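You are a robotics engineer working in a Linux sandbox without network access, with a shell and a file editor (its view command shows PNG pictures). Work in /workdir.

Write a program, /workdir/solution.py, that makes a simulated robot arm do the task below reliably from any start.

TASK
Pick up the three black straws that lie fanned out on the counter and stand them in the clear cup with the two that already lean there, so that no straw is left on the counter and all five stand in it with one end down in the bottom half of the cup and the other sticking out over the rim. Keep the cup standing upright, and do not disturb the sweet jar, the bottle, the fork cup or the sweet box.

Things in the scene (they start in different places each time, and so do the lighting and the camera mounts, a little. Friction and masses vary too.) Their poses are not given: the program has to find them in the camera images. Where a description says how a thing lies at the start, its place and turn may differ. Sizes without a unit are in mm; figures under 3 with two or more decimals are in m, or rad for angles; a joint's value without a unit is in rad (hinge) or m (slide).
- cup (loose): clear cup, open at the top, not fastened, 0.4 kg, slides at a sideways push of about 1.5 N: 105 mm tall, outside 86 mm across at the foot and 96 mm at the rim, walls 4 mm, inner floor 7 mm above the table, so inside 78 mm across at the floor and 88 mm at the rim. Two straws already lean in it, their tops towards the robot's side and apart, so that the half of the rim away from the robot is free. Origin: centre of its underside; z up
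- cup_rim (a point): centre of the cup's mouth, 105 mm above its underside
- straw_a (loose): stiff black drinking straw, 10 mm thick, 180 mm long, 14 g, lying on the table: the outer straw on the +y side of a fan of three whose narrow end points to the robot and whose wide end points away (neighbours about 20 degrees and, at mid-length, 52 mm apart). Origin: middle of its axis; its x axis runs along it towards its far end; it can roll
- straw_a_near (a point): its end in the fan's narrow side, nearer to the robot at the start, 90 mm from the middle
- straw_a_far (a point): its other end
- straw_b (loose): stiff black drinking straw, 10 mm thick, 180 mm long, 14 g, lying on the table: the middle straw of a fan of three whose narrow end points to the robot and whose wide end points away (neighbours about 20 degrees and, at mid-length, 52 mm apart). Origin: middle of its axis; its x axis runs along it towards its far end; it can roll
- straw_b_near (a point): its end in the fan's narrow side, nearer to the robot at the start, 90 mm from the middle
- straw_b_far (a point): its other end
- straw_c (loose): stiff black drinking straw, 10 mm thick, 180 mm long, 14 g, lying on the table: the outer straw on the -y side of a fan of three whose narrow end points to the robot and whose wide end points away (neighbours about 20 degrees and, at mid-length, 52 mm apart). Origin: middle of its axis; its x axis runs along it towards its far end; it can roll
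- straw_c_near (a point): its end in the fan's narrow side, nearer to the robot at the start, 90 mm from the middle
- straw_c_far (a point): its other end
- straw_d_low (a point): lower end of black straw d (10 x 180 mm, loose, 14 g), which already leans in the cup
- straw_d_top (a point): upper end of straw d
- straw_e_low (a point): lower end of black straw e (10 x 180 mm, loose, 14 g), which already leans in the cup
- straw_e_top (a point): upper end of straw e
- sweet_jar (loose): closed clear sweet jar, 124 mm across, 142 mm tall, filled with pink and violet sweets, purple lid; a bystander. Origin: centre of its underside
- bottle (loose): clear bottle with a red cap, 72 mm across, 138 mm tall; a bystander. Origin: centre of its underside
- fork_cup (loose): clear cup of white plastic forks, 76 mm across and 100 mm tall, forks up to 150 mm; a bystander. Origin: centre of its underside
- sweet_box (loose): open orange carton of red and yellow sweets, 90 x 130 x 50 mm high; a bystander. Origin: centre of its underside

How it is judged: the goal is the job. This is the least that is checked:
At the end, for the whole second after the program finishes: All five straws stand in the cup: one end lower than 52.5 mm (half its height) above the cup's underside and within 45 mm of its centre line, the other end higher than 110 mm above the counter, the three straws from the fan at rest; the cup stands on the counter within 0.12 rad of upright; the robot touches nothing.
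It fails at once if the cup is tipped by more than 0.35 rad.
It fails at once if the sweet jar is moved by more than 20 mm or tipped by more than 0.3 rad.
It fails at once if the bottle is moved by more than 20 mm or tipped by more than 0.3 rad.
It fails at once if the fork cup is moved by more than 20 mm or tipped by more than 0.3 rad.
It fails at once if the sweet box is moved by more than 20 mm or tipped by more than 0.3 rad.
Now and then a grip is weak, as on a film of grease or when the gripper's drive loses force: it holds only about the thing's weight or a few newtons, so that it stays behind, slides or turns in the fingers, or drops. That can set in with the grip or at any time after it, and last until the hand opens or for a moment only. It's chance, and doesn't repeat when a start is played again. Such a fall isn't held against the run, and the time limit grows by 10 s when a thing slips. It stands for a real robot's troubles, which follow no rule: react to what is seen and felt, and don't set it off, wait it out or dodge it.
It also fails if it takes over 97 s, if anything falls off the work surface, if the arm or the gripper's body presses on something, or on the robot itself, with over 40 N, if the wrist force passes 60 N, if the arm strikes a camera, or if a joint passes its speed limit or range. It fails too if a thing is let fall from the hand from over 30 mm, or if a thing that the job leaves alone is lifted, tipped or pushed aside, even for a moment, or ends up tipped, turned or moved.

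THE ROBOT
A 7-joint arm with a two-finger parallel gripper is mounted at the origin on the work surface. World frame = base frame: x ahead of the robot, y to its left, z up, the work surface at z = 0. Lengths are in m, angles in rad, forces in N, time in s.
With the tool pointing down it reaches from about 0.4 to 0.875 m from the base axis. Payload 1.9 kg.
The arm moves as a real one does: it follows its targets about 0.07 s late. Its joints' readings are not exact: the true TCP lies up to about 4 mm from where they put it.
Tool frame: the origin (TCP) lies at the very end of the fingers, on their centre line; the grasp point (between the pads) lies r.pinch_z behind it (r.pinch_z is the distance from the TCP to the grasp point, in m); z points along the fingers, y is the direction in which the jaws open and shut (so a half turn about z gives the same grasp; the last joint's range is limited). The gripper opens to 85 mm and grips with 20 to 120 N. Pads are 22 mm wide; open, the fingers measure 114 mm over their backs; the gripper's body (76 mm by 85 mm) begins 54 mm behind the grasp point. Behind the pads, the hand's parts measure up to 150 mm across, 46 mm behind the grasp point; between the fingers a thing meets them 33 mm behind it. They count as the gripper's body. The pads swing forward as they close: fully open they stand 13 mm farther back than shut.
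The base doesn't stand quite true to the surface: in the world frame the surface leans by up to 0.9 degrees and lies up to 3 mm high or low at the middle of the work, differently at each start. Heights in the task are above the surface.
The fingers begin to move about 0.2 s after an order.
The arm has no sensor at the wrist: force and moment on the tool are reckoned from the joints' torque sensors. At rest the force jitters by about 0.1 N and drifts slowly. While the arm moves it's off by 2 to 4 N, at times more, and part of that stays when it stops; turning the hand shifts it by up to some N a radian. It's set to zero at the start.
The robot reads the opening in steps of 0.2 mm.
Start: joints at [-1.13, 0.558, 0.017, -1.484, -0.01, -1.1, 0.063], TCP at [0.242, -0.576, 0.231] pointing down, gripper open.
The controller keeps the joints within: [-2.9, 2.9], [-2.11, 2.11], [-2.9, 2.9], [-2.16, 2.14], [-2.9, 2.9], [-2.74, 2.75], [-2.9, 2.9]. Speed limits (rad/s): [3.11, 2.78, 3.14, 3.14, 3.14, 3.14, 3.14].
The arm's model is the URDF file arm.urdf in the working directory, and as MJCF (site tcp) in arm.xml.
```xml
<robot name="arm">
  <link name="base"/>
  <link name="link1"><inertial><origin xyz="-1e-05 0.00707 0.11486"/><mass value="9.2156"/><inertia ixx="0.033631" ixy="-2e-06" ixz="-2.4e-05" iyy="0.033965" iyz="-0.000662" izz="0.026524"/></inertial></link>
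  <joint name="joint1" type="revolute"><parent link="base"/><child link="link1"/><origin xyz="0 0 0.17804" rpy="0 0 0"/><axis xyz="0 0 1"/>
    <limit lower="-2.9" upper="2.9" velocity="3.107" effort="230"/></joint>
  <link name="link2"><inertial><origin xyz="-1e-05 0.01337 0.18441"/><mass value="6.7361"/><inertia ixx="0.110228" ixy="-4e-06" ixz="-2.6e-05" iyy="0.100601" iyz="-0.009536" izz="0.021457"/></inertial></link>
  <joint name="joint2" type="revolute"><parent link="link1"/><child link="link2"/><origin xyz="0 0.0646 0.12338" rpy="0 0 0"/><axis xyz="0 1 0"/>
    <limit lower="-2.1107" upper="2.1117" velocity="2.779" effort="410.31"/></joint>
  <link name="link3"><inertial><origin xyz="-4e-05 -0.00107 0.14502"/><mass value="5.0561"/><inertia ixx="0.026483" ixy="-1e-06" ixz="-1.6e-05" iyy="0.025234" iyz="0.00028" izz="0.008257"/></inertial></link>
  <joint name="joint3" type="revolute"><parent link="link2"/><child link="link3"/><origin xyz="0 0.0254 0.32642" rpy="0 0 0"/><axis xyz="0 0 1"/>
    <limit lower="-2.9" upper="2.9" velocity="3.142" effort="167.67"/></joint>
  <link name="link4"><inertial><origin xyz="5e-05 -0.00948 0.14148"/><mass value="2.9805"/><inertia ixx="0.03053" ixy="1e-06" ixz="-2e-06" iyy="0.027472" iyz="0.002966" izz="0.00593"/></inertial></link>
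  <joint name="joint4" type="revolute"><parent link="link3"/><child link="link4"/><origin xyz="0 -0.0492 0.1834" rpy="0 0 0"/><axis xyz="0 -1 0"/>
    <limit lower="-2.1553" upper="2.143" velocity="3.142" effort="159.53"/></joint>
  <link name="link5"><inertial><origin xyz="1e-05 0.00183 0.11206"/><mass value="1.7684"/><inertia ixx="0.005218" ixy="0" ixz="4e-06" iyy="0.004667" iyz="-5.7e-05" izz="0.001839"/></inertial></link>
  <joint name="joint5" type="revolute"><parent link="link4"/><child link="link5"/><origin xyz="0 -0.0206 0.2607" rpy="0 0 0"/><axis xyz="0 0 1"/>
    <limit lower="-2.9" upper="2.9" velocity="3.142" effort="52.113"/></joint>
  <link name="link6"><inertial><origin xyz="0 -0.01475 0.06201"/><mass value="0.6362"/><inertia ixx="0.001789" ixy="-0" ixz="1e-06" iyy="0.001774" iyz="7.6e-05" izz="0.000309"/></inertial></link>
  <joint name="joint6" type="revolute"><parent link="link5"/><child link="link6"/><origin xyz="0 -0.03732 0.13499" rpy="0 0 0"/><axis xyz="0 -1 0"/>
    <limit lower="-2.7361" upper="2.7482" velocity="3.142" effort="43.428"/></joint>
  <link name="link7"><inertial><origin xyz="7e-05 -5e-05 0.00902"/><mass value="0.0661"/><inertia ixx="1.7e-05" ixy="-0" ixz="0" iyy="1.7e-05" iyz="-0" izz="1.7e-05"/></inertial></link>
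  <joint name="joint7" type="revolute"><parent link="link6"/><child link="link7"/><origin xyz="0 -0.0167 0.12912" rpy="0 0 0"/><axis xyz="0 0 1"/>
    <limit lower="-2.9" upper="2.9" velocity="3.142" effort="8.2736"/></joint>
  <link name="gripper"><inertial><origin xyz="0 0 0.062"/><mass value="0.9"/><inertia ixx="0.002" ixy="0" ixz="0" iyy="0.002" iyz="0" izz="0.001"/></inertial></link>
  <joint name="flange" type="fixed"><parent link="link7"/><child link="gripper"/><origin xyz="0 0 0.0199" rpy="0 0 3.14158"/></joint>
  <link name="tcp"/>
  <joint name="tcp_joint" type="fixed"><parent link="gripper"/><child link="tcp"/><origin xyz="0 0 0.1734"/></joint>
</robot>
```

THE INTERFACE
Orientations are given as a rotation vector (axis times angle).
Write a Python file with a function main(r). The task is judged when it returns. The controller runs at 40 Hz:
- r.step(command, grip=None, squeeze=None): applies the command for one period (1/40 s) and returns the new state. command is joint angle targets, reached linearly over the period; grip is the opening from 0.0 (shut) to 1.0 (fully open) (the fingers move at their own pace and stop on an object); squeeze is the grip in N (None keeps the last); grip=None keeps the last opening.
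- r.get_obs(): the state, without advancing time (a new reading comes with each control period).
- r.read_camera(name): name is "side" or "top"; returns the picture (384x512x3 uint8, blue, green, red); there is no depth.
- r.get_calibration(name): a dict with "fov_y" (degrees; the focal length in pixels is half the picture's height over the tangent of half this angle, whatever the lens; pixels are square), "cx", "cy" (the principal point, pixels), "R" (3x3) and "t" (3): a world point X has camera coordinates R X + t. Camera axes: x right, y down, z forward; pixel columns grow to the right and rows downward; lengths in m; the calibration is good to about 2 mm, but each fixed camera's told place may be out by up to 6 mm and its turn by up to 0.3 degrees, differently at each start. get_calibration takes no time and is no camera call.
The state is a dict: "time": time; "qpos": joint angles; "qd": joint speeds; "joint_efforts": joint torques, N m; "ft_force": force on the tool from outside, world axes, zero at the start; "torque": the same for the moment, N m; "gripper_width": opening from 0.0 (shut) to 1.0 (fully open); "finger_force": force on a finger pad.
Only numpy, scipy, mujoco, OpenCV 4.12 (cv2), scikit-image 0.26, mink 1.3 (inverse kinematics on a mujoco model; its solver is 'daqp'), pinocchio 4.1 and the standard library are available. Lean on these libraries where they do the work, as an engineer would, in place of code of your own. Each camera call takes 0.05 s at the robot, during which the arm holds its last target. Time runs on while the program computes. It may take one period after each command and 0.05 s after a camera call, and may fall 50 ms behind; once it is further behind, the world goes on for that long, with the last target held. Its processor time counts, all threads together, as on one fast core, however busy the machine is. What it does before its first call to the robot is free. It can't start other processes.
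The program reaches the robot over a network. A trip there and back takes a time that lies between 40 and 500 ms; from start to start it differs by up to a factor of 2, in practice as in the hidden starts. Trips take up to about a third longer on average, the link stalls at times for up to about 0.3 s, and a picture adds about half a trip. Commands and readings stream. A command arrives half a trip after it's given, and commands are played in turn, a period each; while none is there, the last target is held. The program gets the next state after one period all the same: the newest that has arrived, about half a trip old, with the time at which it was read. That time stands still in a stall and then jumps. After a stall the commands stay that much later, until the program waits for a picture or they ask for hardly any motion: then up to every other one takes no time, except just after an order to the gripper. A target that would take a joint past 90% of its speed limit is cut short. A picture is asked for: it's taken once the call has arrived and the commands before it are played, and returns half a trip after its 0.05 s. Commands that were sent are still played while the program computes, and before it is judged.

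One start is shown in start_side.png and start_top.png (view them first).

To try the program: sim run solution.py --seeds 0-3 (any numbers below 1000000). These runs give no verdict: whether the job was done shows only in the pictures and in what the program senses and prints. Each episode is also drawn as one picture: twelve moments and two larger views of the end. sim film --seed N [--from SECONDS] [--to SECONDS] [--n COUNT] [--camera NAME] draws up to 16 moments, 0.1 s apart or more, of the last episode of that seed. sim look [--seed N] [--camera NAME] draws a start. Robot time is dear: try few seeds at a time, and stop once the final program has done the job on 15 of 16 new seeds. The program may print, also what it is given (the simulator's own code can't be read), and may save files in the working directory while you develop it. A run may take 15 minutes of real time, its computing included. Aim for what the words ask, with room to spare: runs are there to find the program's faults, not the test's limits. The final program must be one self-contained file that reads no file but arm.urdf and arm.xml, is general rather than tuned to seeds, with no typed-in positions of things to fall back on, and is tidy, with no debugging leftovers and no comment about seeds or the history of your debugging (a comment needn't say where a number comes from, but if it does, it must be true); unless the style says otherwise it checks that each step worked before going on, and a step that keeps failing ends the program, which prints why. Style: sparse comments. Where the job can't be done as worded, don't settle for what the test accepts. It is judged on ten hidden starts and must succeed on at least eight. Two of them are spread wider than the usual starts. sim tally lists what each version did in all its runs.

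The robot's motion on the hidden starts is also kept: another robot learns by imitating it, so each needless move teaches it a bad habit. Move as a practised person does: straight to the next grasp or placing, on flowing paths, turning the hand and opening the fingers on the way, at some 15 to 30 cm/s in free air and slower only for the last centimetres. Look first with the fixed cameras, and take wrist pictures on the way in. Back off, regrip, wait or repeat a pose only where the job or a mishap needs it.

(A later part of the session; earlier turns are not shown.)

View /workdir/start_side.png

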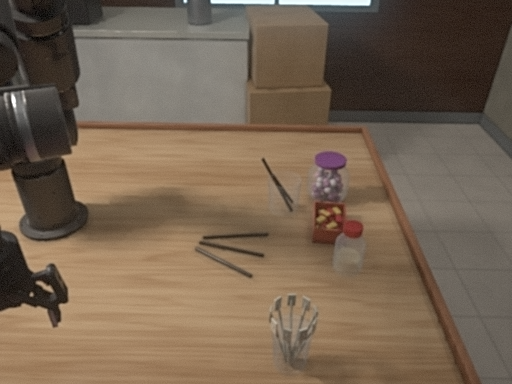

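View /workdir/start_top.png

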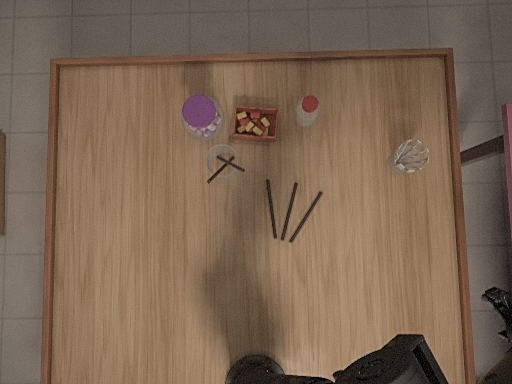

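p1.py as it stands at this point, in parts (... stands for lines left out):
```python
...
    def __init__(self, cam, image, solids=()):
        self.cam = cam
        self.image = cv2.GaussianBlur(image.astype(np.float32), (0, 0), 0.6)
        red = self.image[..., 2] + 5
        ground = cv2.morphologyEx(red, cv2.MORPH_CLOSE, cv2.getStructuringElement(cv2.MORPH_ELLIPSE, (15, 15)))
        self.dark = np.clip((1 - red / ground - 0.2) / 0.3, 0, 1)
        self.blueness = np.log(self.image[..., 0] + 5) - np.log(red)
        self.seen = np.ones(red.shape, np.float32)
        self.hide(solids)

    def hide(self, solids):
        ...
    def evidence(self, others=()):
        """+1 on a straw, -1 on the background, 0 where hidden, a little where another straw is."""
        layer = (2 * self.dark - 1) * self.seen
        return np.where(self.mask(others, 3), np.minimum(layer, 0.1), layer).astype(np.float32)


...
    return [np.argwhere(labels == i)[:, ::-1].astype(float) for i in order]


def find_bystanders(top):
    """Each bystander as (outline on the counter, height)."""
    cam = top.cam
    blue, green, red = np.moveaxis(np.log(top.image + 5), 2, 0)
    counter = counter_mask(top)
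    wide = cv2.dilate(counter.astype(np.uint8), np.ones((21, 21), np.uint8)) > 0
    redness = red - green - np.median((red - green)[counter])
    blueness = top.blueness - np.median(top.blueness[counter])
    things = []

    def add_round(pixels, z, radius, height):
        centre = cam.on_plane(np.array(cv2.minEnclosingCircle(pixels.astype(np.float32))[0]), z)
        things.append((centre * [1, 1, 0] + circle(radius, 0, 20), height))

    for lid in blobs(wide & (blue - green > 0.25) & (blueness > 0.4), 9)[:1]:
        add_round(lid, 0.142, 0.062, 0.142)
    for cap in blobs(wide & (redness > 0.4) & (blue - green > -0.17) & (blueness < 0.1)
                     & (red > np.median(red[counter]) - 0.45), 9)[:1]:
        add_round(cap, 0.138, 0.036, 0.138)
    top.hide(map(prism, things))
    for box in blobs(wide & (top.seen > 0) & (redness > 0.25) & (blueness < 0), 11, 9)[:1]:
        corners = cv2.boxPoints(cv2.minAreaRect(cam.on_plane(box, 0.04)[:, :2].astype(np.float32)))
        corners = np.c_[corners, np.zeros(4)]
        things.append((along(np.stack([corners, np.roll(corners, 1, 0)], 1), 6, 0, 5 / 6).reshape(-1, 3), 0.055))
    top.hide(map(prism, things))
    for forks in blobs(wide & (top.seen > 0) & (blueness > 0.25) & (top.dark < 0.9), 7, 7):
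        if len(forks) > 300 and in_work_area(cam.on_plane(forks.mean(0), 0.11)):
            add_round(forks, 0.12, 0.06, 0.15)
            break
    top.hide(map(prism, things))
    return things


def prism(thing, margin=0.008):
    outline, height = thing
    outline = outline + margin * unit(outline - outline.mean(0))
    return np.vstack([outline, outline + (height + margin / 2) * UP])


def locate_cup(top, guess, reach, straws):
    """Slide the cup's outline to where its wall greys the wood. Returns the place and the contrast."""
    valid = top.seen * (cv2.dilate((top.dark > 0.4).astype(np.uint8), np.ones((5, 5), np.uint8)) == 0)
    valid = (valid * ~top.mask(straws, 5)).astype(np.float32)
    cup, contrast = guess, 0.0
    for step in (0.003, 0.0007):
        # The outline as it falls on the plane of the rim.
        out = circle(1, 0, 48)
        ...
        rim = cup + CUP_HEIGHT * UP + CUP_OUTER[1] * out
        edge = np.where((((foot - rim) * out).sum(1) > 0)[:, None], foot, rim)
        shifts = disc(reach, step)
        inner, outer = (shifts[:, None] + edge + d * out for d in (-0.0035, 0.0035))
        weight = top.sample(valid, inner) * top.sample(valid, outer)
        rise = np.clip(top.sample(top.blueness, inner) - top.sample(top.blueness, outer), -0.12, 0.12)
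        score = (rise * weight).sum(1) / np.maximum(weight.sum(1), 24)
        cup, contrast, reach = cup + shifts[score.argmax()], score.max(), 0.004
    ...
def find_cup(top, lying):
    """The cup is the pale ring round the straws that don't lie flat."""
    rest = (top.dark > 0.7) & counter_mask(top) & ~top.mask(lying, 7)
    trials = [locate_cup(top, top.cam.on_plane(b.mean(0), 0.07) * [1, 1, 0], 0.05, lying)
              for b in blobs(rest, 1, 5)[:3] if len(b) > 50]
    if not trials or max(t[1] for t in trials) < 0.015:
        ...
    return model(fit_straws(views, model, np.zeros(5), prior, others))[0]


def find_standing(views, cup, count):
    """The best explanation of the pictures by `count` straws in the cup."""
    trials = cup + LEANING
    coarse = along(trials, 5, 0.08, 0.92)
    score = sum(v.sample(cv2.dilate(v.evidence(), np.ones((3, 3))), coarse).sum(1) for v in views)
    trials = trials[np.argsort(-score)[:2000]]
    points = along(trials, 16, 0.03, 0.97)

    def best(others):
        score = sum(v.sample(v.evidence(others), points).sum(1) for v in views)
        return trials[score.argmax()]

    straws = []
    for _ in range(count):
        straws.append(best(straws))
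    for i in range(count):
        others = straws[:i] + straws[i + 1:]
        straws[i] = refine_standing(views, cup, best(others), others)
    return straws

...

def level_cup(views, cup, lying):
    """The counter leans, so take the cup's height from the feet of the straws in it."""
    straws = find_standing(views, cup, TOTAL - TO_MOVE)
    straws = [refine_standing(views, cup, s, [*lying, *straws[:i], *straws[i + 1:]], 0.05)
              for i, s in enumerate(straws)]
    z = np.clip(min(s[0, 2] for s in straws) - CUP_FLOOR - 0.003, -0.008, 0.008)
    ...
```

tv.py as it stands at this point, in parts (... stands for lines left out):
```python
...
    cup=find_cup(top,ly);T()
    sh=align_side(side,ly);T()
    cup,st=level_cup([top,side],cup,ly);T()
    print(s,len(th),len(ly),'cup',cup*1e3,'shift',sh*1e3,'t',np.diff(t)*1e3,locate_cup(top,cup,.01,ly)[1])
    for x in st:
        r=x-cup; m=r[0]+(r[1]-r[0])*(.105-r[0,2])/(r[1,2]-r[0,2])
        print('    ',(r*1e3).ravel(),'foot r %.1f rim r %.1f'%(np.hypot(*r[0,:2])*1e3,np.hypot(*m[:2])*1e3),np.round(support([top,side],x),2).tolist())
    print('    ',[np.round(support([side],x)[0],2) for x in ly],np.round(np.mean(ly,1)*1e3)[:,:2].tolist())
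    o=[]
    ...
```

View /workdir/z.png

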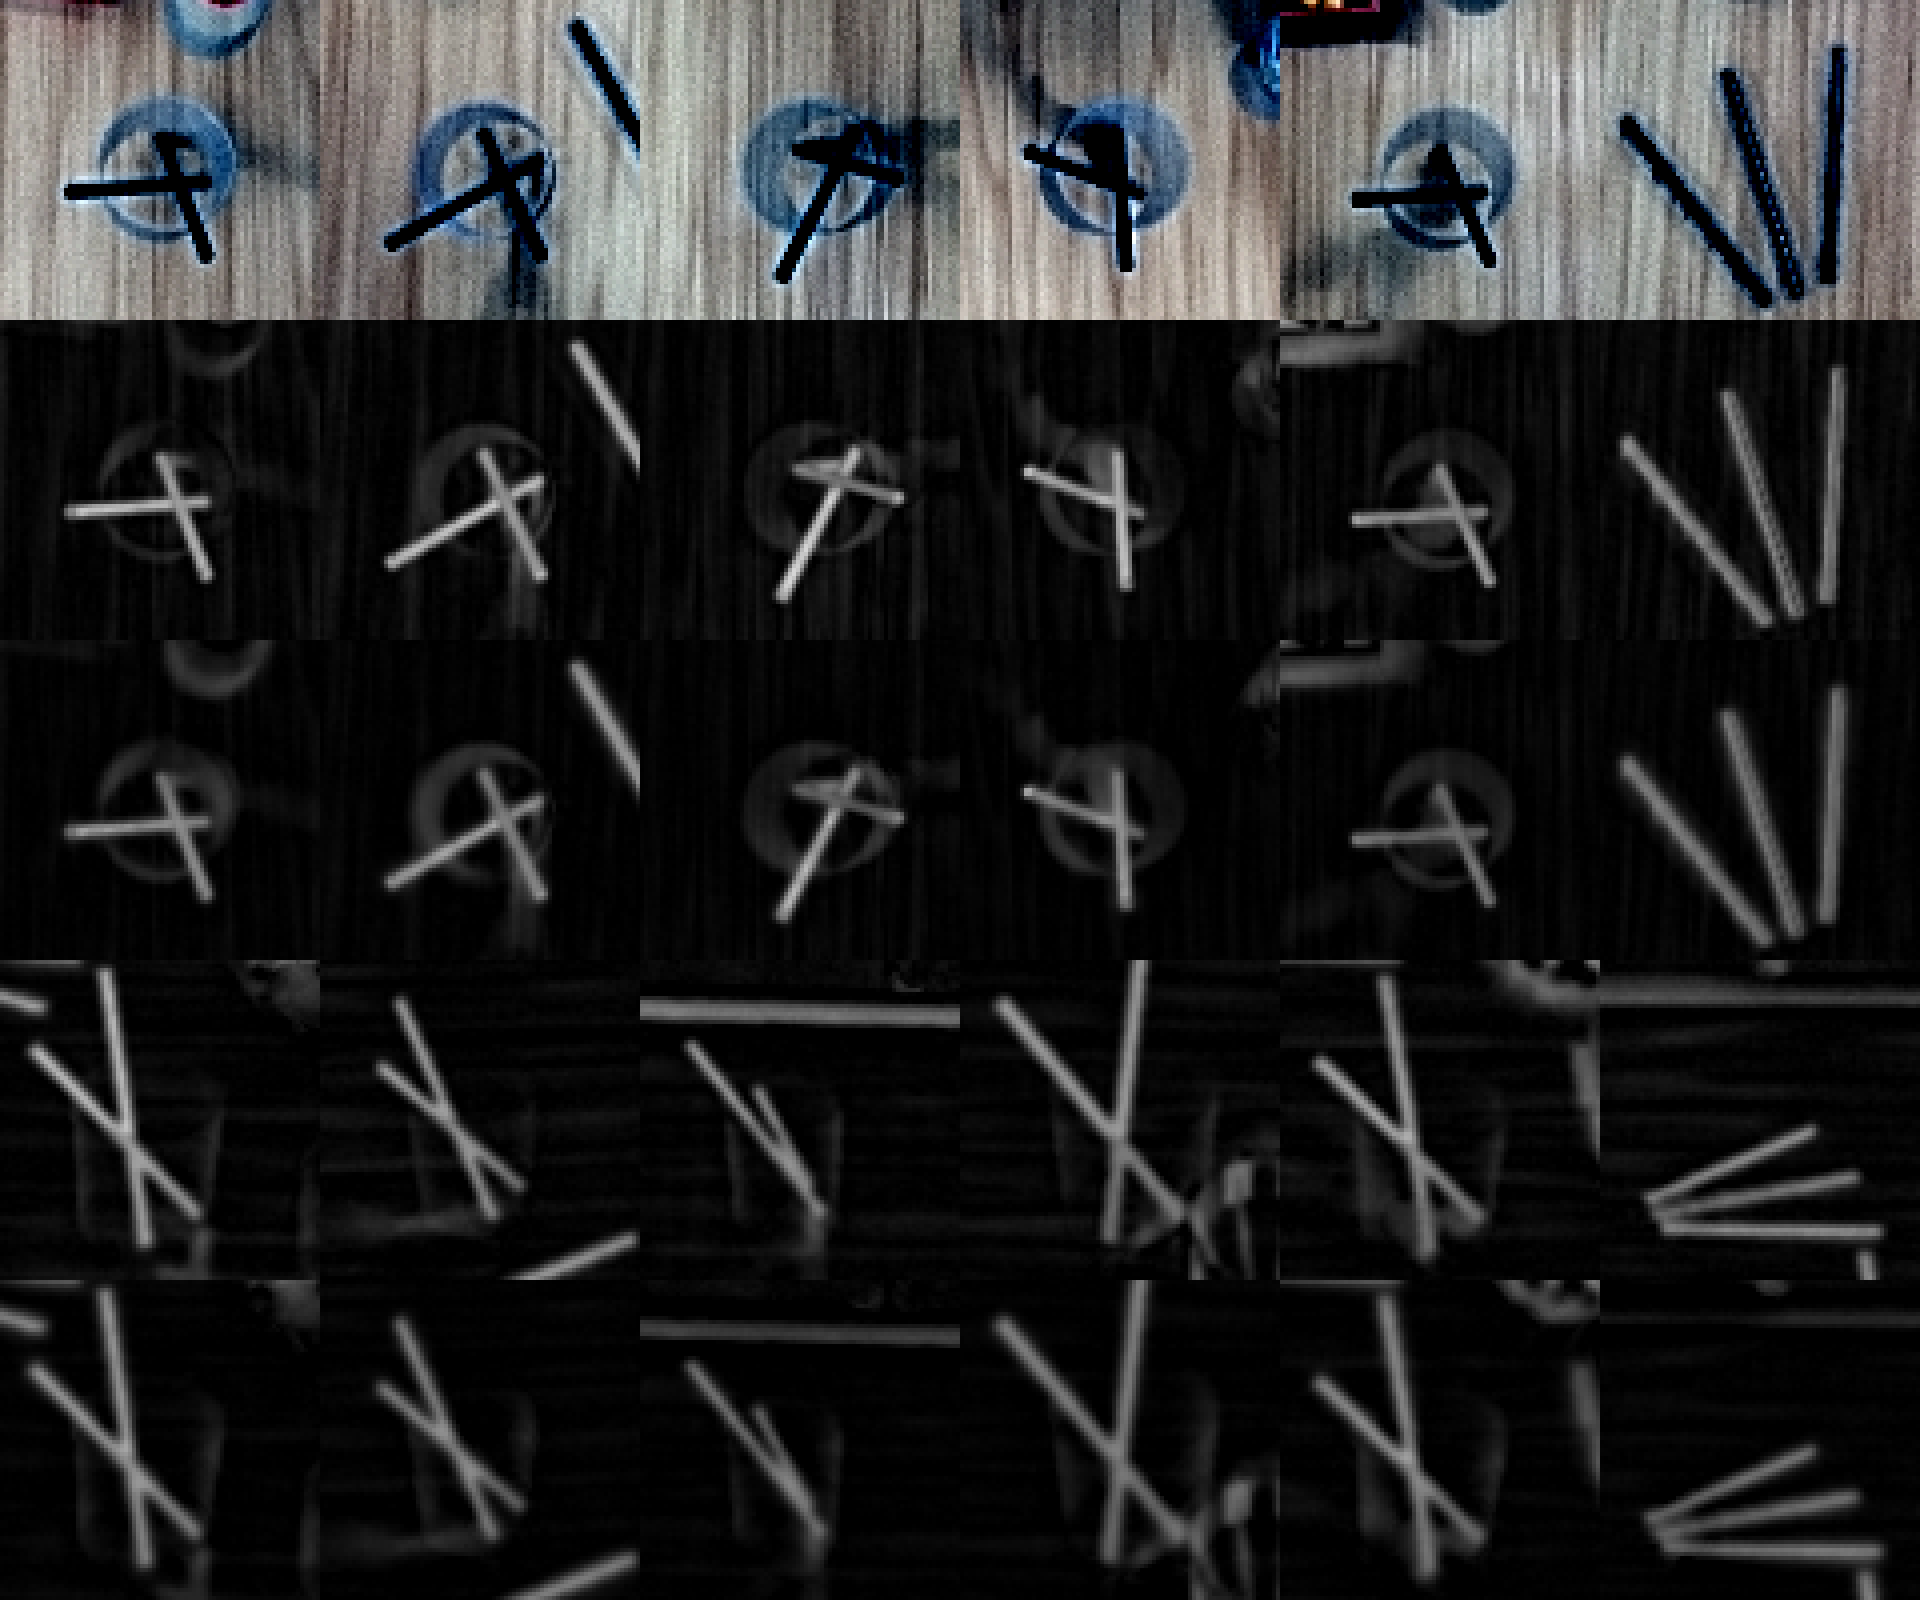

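```bash
cd /workdir; python3 - <<'E'
s=open('p1.py').read()
def rep(a,b):
    global s
    assert s.count(a)==1,a
    s=s.replace(a,b)
rep('''        red = self.image[..., 2] + 5
        ground = cv2.morphologyEx(red, cv2.MORPH_CLOSE, cv2.getStructuringElement(cv2.MORPH_ELLIPSE, (15, 15)))
        self.dark = np.clip((1 - red / ground - 0.2) / 0.3, 0, 1)
        self.blueness = np.log(self.image[..., 0] + 5) - np.log(red)
        self.seen = np.ones(red.shape, np.float32)
''','''        blue, red = self.image[..., 0], self.image[..., 2]
        light = np.maximum(red - 0.2 * blue, 0) + 4
        dip = 1 - light / cv2.morphologyEx(light, cv2.MORPH_CLOSE, np.ones((13, 13), np.uint8))
        peak = np.clip(cv2.dilate(dip, np.ones((5, 5), np.uint8)), 0.42, 0.6)
        self.dark = np.clip((dip / peak - 0.4) / 0.45, 0, 1)
        self.woodness = np.log(np.maximum(red - 0.55 * blue, 0) + 4)
        self.seen = np.ones(red.shape, np.float32)
''')
rep("for d in (-0.0035, 0.0035))","for d in (-0.0028, 0.0028))")
rep("np.clip(top.sample(top.blueness, inner) - top.sample(top.blueness, outer), -0.12, 0.12)","np.clip(top.sample(top.woodness, outer) - top.sample(top.woodness, inner), -0.15, 0.15)")
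rep("    valid = top.seen * (cv2.dilate((top.dark > 0.4).astype(np.uint8), np.ones((5, 5), np.uint8)) == 0)\n    valid = (valid * ~top.mask(straws, 5)).astype(np.float32)\n","    valid = top.seen * (cv2.dilate((top.dark > 0.5).astype(np.uint8), np.ones((3, 3), np.uint8)) == 0)\n")
rep("def locate_cup(top, guess, reach, straws)","def locate_cup(top, guess, reach)")
rep("0.05, lying)","0.05)")
rep("for step in (0.003, 0.0007)","for step in (0.0025, 0.0007)")
rep('''    coarse = along(trials, 5, 0.08, 0.92)
    score = sum(v.sample(cv2.dilate(v.evidence(), np.ones((3, 3))), coarse).sum(1) for v in views)
    trials = trials[np.argsort(-score)[:2000]]
    points = along(trials, 16, 0.03, 0.97)

    def best(others):
        score = sum(v.sample(v.evidence(others), points).sum(1) for v in views)
        return trials[score.argmax()]
''','''    coarse = along(trials, 5, 0.08, 0.92)
    score = sum(v.sample(cv2.dilate(np.minimum(v.evidence(), 0), np.ones((3, 3))), coarse).sum(1) for v in views)
    trials = trials[np.argsort(-score)[:4000]]
    points = along(trials, 14, 0.03, 0.97)
    sizes = [np.linalg.norm(np.diff(v.cam.project(trials), axis=1)[:, 0], axis=1) + 4 for v in views]

    def best(others):
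        layers = [v.evidence([*lying, *others]) for v in views]
        score = sum(v.sample(e, points).mean(1) * size for v, e, size in zip(views, layers, sizes))
        return trials[score.argmax()]
''')
rep("def find_standing(views, cup, count)","def find_standing(views, cup, count, lying)")
rep("best(others), others)","best(others), [*lying, *others])")
rep("TOTAL - TO_MOVE)\n","TOTAL - TO_MOVE, lying)\n")
rep("np.where(self.mask(others, 3), np.minimum(layer, 0.1), layer)","np.where(self.mask(others, 4), np.minimum(layer, 0.1), layer)")
a=s.index('def find_bystanders'); b=s.index('def prism')
s=s[:a]+'''def find_bystanders(top):
    """Each bystander as (outline on the counter, height); hides them in the view."""
    cam = top.cam
    counter = counter_mask(top)
    area = cv2.dilate(counter.astype(np.uint8), np.ones((21, 21), np.uint8)) > 0
    colour = np.log(top.image + 5)
    blue, green, red = np.moveaxis(colour - np.median(colour[counter][::7], 0), 2, 0)
    things = []

    def add_round(pixels, z, radius, height):
        centre = cam.on_plane(np.array(cv2.minEnclosingCircle(pixels.astype(np.float32))[0]), z)
        things.append((centre * [1, 1, 0] + circle(radius, 0, 20), height))
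        top.hide([prism(things[-1])])

    for lid in blobs(area & (blue - green > 0.45), 9)[:1]:
        add_round(lid, 0.142, 0.062, 0.142)
    reddish = blobs(area & (top.seen > 0) & (red - green > 0.2), 10, 5)
    for box in [b for b in reddish if len(b) > 500][:1]:
        corners = cv2.boxPoints(cv2.minAreaRect(cam.on_plane(box, 0.04)[:, :2].astype(np.float32)))
        corners = np.c_[corners, np.zeros(4)]
        sides = np.stack([corners, np.roll(corners, 1, 0)], 1)
        things.append((along(sides, 6, 0, 5 / 6).reshape(-1, 3), 0.055))
        top.hide([prism(things[-1])])
    for cap in [b for b in reddish if len(b) <= 500][:1]:
        add_round(cap, 0.138, 0.036, 0.138)
    greyer = cv2.blur(blue - red, (7, 7))
    greyer = greyer - cv2.morphologyEx(greyer, cv2.MORPH_OPEN, np.ones((55, 55), np.uint8))
    greyest = np.where(counter & (top.seen > 0), cv2.blur(greyer, (21, 21)), 0)
    peak = np.unravel_index(greyest.argmax(), greyest.shape)
    rows, cols = np.indices(greyer.shape)
    near = area & (np.hypot(rows - peak[0], cols - peak[1]) < 26)
    for forks in blobs(near & (greyer > 0.55 * greyest.max()), 5)[:1]:
        add_round(forks, 0.12, 0.055, 0.15)
    return things


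'''+s[b:]
open('p1.py','w').write(s)
E
sed -i 's/locate_cup(top,cup,.01,ly)/locate_cup(top,cup,.01)/; s/,np.round(support(\[top,side\],x),2).tolist())/,"%.2f %.2f"%support([top,side],x))/' tv.py
cat > tl.py <<'E'
from tv import *
import glob
cal=pickle.load(open('data/s1.pkl','rb'))['top_cal']
big=[]
for f in sorted(glob.glob('looks/t*.png')):
    top=View(Camera(cal),cv2.imread(f)); th=find_bystanders(top); ly=find_lying(top,5); cup=find_cup(top,ly)
    print(f,len(th),len(ly),'%.3f'%locate_cup(top,cup,.005)[1],cup[:2]*1e3,np.mean(ly,(0,1))[:2]*1e3,'%.2f'%min(support([top],s)[0] for s in ly))
    big.append(cv2.resize(draw(top,ly,th,cup,0,k=2)[110:600,170:930],None,fx=.44,fy=.44,interpolation=cv2.INTER_AREA))
big+=big[:2]
cv2.imwrite('z2.png',np.vstack([np.hstack(big[i*6:i*6+6]) for i in range(9)]))
E
export OMP_NUM_THREADS=1 OPENBLAS_NUM_THREADS=1; python3 tv.py; python3 tl.py
```

View /workdir/z.png

View /workdir/z2.png

```text
0 4 3 cup [ 628.1 -119.8   -4.1] shift [-8.8  0.5  2.1] t [14.7 66.9 41.8 37.3 11.  81.8] 0.08505977
     [  3.9 -33.2  10.  -24.6  68.8 155.5] foot r 33.5 rim r 36.5 0.97 2.00
     [ 37.2  -1.6  11.8 -66.8 -21.6 157.3] foot r 37.2 rim r 32.8 1.00 2.00
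     [np.float32(0.98), np.float32(0.99), np.float32(0.97)] [[476.0, 168.0], [496.0, 215.0], [499.0, 269.0]]
1 3 3 cup [604.1 246.6  -1.6] shift [ 8.8 -6.1 -7.8] t [11.8 39.5 41.1 52.1 12.2 77.2] 0.09832077
     [ 33.4  -5.2  10.  -69.6 -15.6 157.3] foot r 33.8 rim r 35.1 0.99 2.00
     [  6.4  35.   19.4   9.8 -75.2 161.6] foot r 35.6 rim r 32.5 0.96 2.00
     [np.float32(1.0), np.float32(0.99), np.float32(1.0)] [[560.0, -109.0], [569.0, -3.0], [574.0, -58.0]]
5 4 3 cup [595.8 113.8   4.8] shift [-3.1 -0.5 -0.5] t [ 9.4 39.8 37.3 49.1 10.2 77.8] 0.09408429
     [ 23.4 -27.8  10.  -60.2  39.8 154.4] foot r 36.3 rim r 35.7 0.99 2.00
     [ 30.   18.8  10.  -44.  -56.8 155.6] foot r 35.4 rim r 35.5 0.98 2.00
     [np.float32(1.0), np.float32(0.99), np.float32(0.98)] [[560.0, -144.0], [536.0, -185.0], [579.0, -95.0]]
7 3 3 cup [700.1 -29.1   4.1] shift [-4.6  1.3  1.8] t [ 9.5 37.6 55.  54.  13.2 84.2] 0.11323047
     [ 36.7 -15.9  25.3  35.6   6.7 203.9] foot r 40.0 rim r 36.7 0.84 1.09
     [ 37.4 -11.2  10.   33.7 -20.1 189.7] foot r 39.0 rim r 38.9 0.71 1.09
     [np.float32(0.99), np.float32(1.0), np.float32(1.0)] [[527.0, -4.0], [549.0, -102.0], [548.0, -50.0]]
8 3 3 cup [ 521.2 -115.3   -0.4] shift [-0.6 -1.8 -2.5] t [ 9.9 40.8 37.1 52.5 10.9 75.8] 0.06614383
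     [ 32.9 -19.4  13.  -69.4   8.3 158.4] foot r 38.2 rim r 31.9 1.00 2.00
     [ 20.3  24.5  10.  -16.1 -74.3 156. ] foot r 31.8 rim r 39.9 0.98 2.00
     [np.float32(0.96), np.float32(0.99), np.float32(0.85)] [[551.0, 88.0], [551.0, 139.0], [530.0, 43.0]]
9 3 3 cup [479.3 253.6  -6.6] shift [-11.   -1.7  -1.4] t [ 9.2 37.9 35.6 51.  13.3 75.9] 0.10753528
     [ 29.3 -13.   15.5 -73.9   4.7 161.9] foot r 32.1 rim r 33.9 0.97 2.00
     [ 15.5  22.8  10.  -11.3 -72.7 160.2] foot r 27.6 rim r 37.6 0.93 2.00
     [np.float32(1.0), np.float32(0.99), np.float32(0.98)] [[586.0, -210.0], [589.0, -163.0], [576.0, -113.0]]
10 4 3 cup [ 596.6 -285.3   -8. ] shift [-7.2  3.5  6. ] t [ 9.8 38.4 37.2 47.2  9.3 85.2] 0.091122314
     [ 35.3  -7.   11.4 -67.1 -12.6 159.3] foot r 35.9 rim r 31.3 1.00 1.45
     [ -2.2 -34.7   8.4 -13.8  70.7 153.9] foot r 34.8 rim r 36.6 0.96 1.54
     [np.float32(0.98), np.float32(0.99), np.float32(0.99)] [[525.0, 100.0], [516.0, 203.0], [526.0, 150.0]]
11 3 3 cup [ 544.5 -279.6   -1.2] shift [7.  0.3 0.1] t [10.4 37.1 45.8 49.1  9.2 77.4] 0.09672406
     [-12.4 -33.1  10.    1.9  72.5 155.1] foot r 35.3 rim r 36.2 0.98 1.79
     [ 32.3 -15.9  10.4 -72.5  10.  154.6] foot r 35.9 rim r 36.5 1.00 1.68
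     [np.float32(0.95), np.float32(0.99), np.float32(0.96)] [[590.0, 185.0], [523.0, 106.0], [565.0, 141.0]]
14 3 3 cup [517.5 -81.6   1.3] shift [ 0.5 -4.9 -7.3] t [ 9.6 39.5 56.2 54.9 12.1 72.9] 0.09813056
     [ 24.6 -27.   10.3 -63.6  33.6 155. ] foot r 36.6 rim r 35.4 0.99 2.00
     [ 28.6  18.   10.  -38.8 -61.7 156.7] foot r 33.8 rim r 36.8 0.99 2.00
     [np.float32(0.98), np.float32(0.99), np.float32(0.98)] [[535.0, 195.0], [533.0, 147.0], [515.0, 101.0]]
15 3 3 cup [ 635.9 -127.3   -5.3] shift [ 0.5 -1.6 -2.7] t [ 9.  37.5 39.3 65.6  9.4 77.7] 0.106894284
     [ -0.2 -33.5  10.  -29.7  67.2 156.3] foot r 33.5 rim r 37.3 0.97 2.00
     [ 33.1   0.6  10.5 -69.4 -24.1 156.3] foot r 33.1 rim r 36.7 0.99 2.00
     [np.float32(0.98), np.float32(0.99), np.float32(0.97)] [[499.0, 298.0], [536.0, 194.0], [521.0, 248.0]]
looks/t10.png 4 3 0.084 [ 605.5 -272.6] [553.8 167.1] 1.00
looks/t100.png 3 3 0.076 [ 575.6 -119.6] [472.4 290.9] 0.99
looks/t101.png 4 3 0.074 [472.8 193.9] [ 472.4 -261.8] 0.99
looks/t102.png 3 3 0.104 [ 473.6 -108.7] [509.9 184.7] 0.85
looks/t103.png 3 3 0.088 [656.9 137.3] [ 500.3 -264.4] 1.00
looks/t104.png 3 3 0.105 [ 551.7 -232.7] [504.2 161.7] 0.93
looks/t105.png 2 3 0.107 [ 613.6 -254.6] [580.2 143.6] 1.00
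looks/t106.png 3 3 0.111 [504.1 215. ] [ 531.7 -217.4] 0.97
looks/t107.png 3 3 0.065 [ 639.5 -152.4] [489.1 237.6] 1.00
looks/t108.png 3 3 0.099 [ 433.5 -194.8] [584.5 164.1] 1.00
looks/t109.png 3 3 0.066 [478.2 206.2] [609.8 -41.6] 1.00
looks/t11.png 3 3 0.096 [ 543.1 -287.4] [562.2 133.9] 0.95
looks/t110.png 4 3 0.100 [569.4  83.6] [591.6 -72.9] 0.94
looks/t111.png 3 3 0.080 [ 564.7 -101.9] [551.2  73.6] 0.98
looks/t112.png 3 3 0.090 [ 488.3 -112.9] [582.2 171.4] 1.00
looks/t113.png 3 3 0.078 [ 544.4 -238.5] [423.2 265.5] 0.96
looks/t114.png 4 3 0.112 [530.3 115.8] [ 528.6 -153.8] 0.99
looks/t115.png 3 3 0.093 [606.5 199.6] [ 540.3 -221. ] 1.00
looks/t116.png 3 3 0.089 [ 574.7 -157.5] [475.9 233.9] 0.99
looks/t117.png 3 4 0.111 [ 580.7 -261.5] [601.9  52.7] 0.89
looks/t118.png 3 3 0.098 [537.5 201.6] [ 594.  -191.6] 0.95
looks/t119.png 3 3 0.070 [ 512.3 -175.4] [524.1 214.8] 0.97
looks/t12.png 3 3 0.078 [550.3 246.1] [531.2 -66.9] 0.97
looks/t120.png 3 3 0.074 [ 586.8 -116.9] [524.3 117.7] 1.00
looks/t121.png 3 3 0.110 [ 643.3 -169.5] [435.4 253.9] 1.00
looks/t122.png 2 3 0.088 [ 584.1 -124. ] [544.7 150.6] 1.00
looks/t123.png 3 4 0.058 [740.  -77.8] [ 504.4 -176. ] 0.82
looks/t124.png 3 4 0.101 [527.7 146.9] [ 499.3 -102. ] 0.80
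looks/t125.png 3 3 0.100 [ 602.1 -140.2] [571.2  64. ] 0.92
looks/t126.png 3 5 0.098 [ 577.2 -234.8] [625.2  47. ] 0.82
looks/t127.png 3 3 0.106 [ 499.7 -140.8] [540.4 118.6] 1.00
looks/t128.png 4 3 0.054 [621.9 213.2] [ 593.4 -211.4] 1.00
looks/t129.png 3 3 0.079 [465.5 108.4] [ 534.7 -265.7] 1.00
looks/t13.png 3 4 0.082 [ 508.7 -271.6] [542.5  18. ] 0.82
looks/t130.png 3 3 0.098 [473.9  84.6] [ 428.6 -228.7] 0.96
looks/t131.png 3 3 0.092 [ 480.9 -196.5] [544.4  68.8] 1.00
looks/t132.png 4 3 0.118 [454.7 209.6] [ 466.6 -231.8] 0.92
looks/t133.png 3 3 0.106 [ 644.8 -106. ] [533.8 113.5] 0.99
looks/t134.png 3 3 0.097 [630.  132.5] [ 471.2 -204. ] 0.98
looks/t135.png 3 3 0.086 [ 565.8 -183.9] [504.  184.2] 0.98
looks/t136.png 3 3 0.056 [827.2  19.4] [593.7  82.3] 1.00
looks/t137.png 3 3 0.104 [ 614.4 -105.3] [558.5 241.4] 1.00
looks/t138.png 3 3 0.077 [540.1 -83. ] [572.9  94.2] 0.98
looks/t139.png 3 4 0.109 [646.1 -84.3] [674.9  95.3] 0.98
looks/t14.png 3 3 0.099 [534.8 -70.8] [557.7 160.7] 1.00
looks/t15.png 3 3 0.106 [ 642.2 -141. ] [539.  234.8] 0.86
looks/t4.png 3 3 0.066 [ 518.7 -114.8] [470.8 253.2] 1.00
looks/t5.png 4 3 0.101 [603.9 127.8] [ 564.2 -130.3] 1.00
looks/t6.png 3 3 0.051 [ 551.1 -128.8] [539.9 190.4] 1.00
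looks/t7.png 3 3 0.103 [698.1 -44.8] [535.3 -62.7] 1.00
looks/t8.png 3 3 0.064 [517.4 -90.5] [551.9 118.2] 0.97
looks/t9.png 3 3 0.105 [464.4 255.8] [ 571.5 -155.8] 0.97
```

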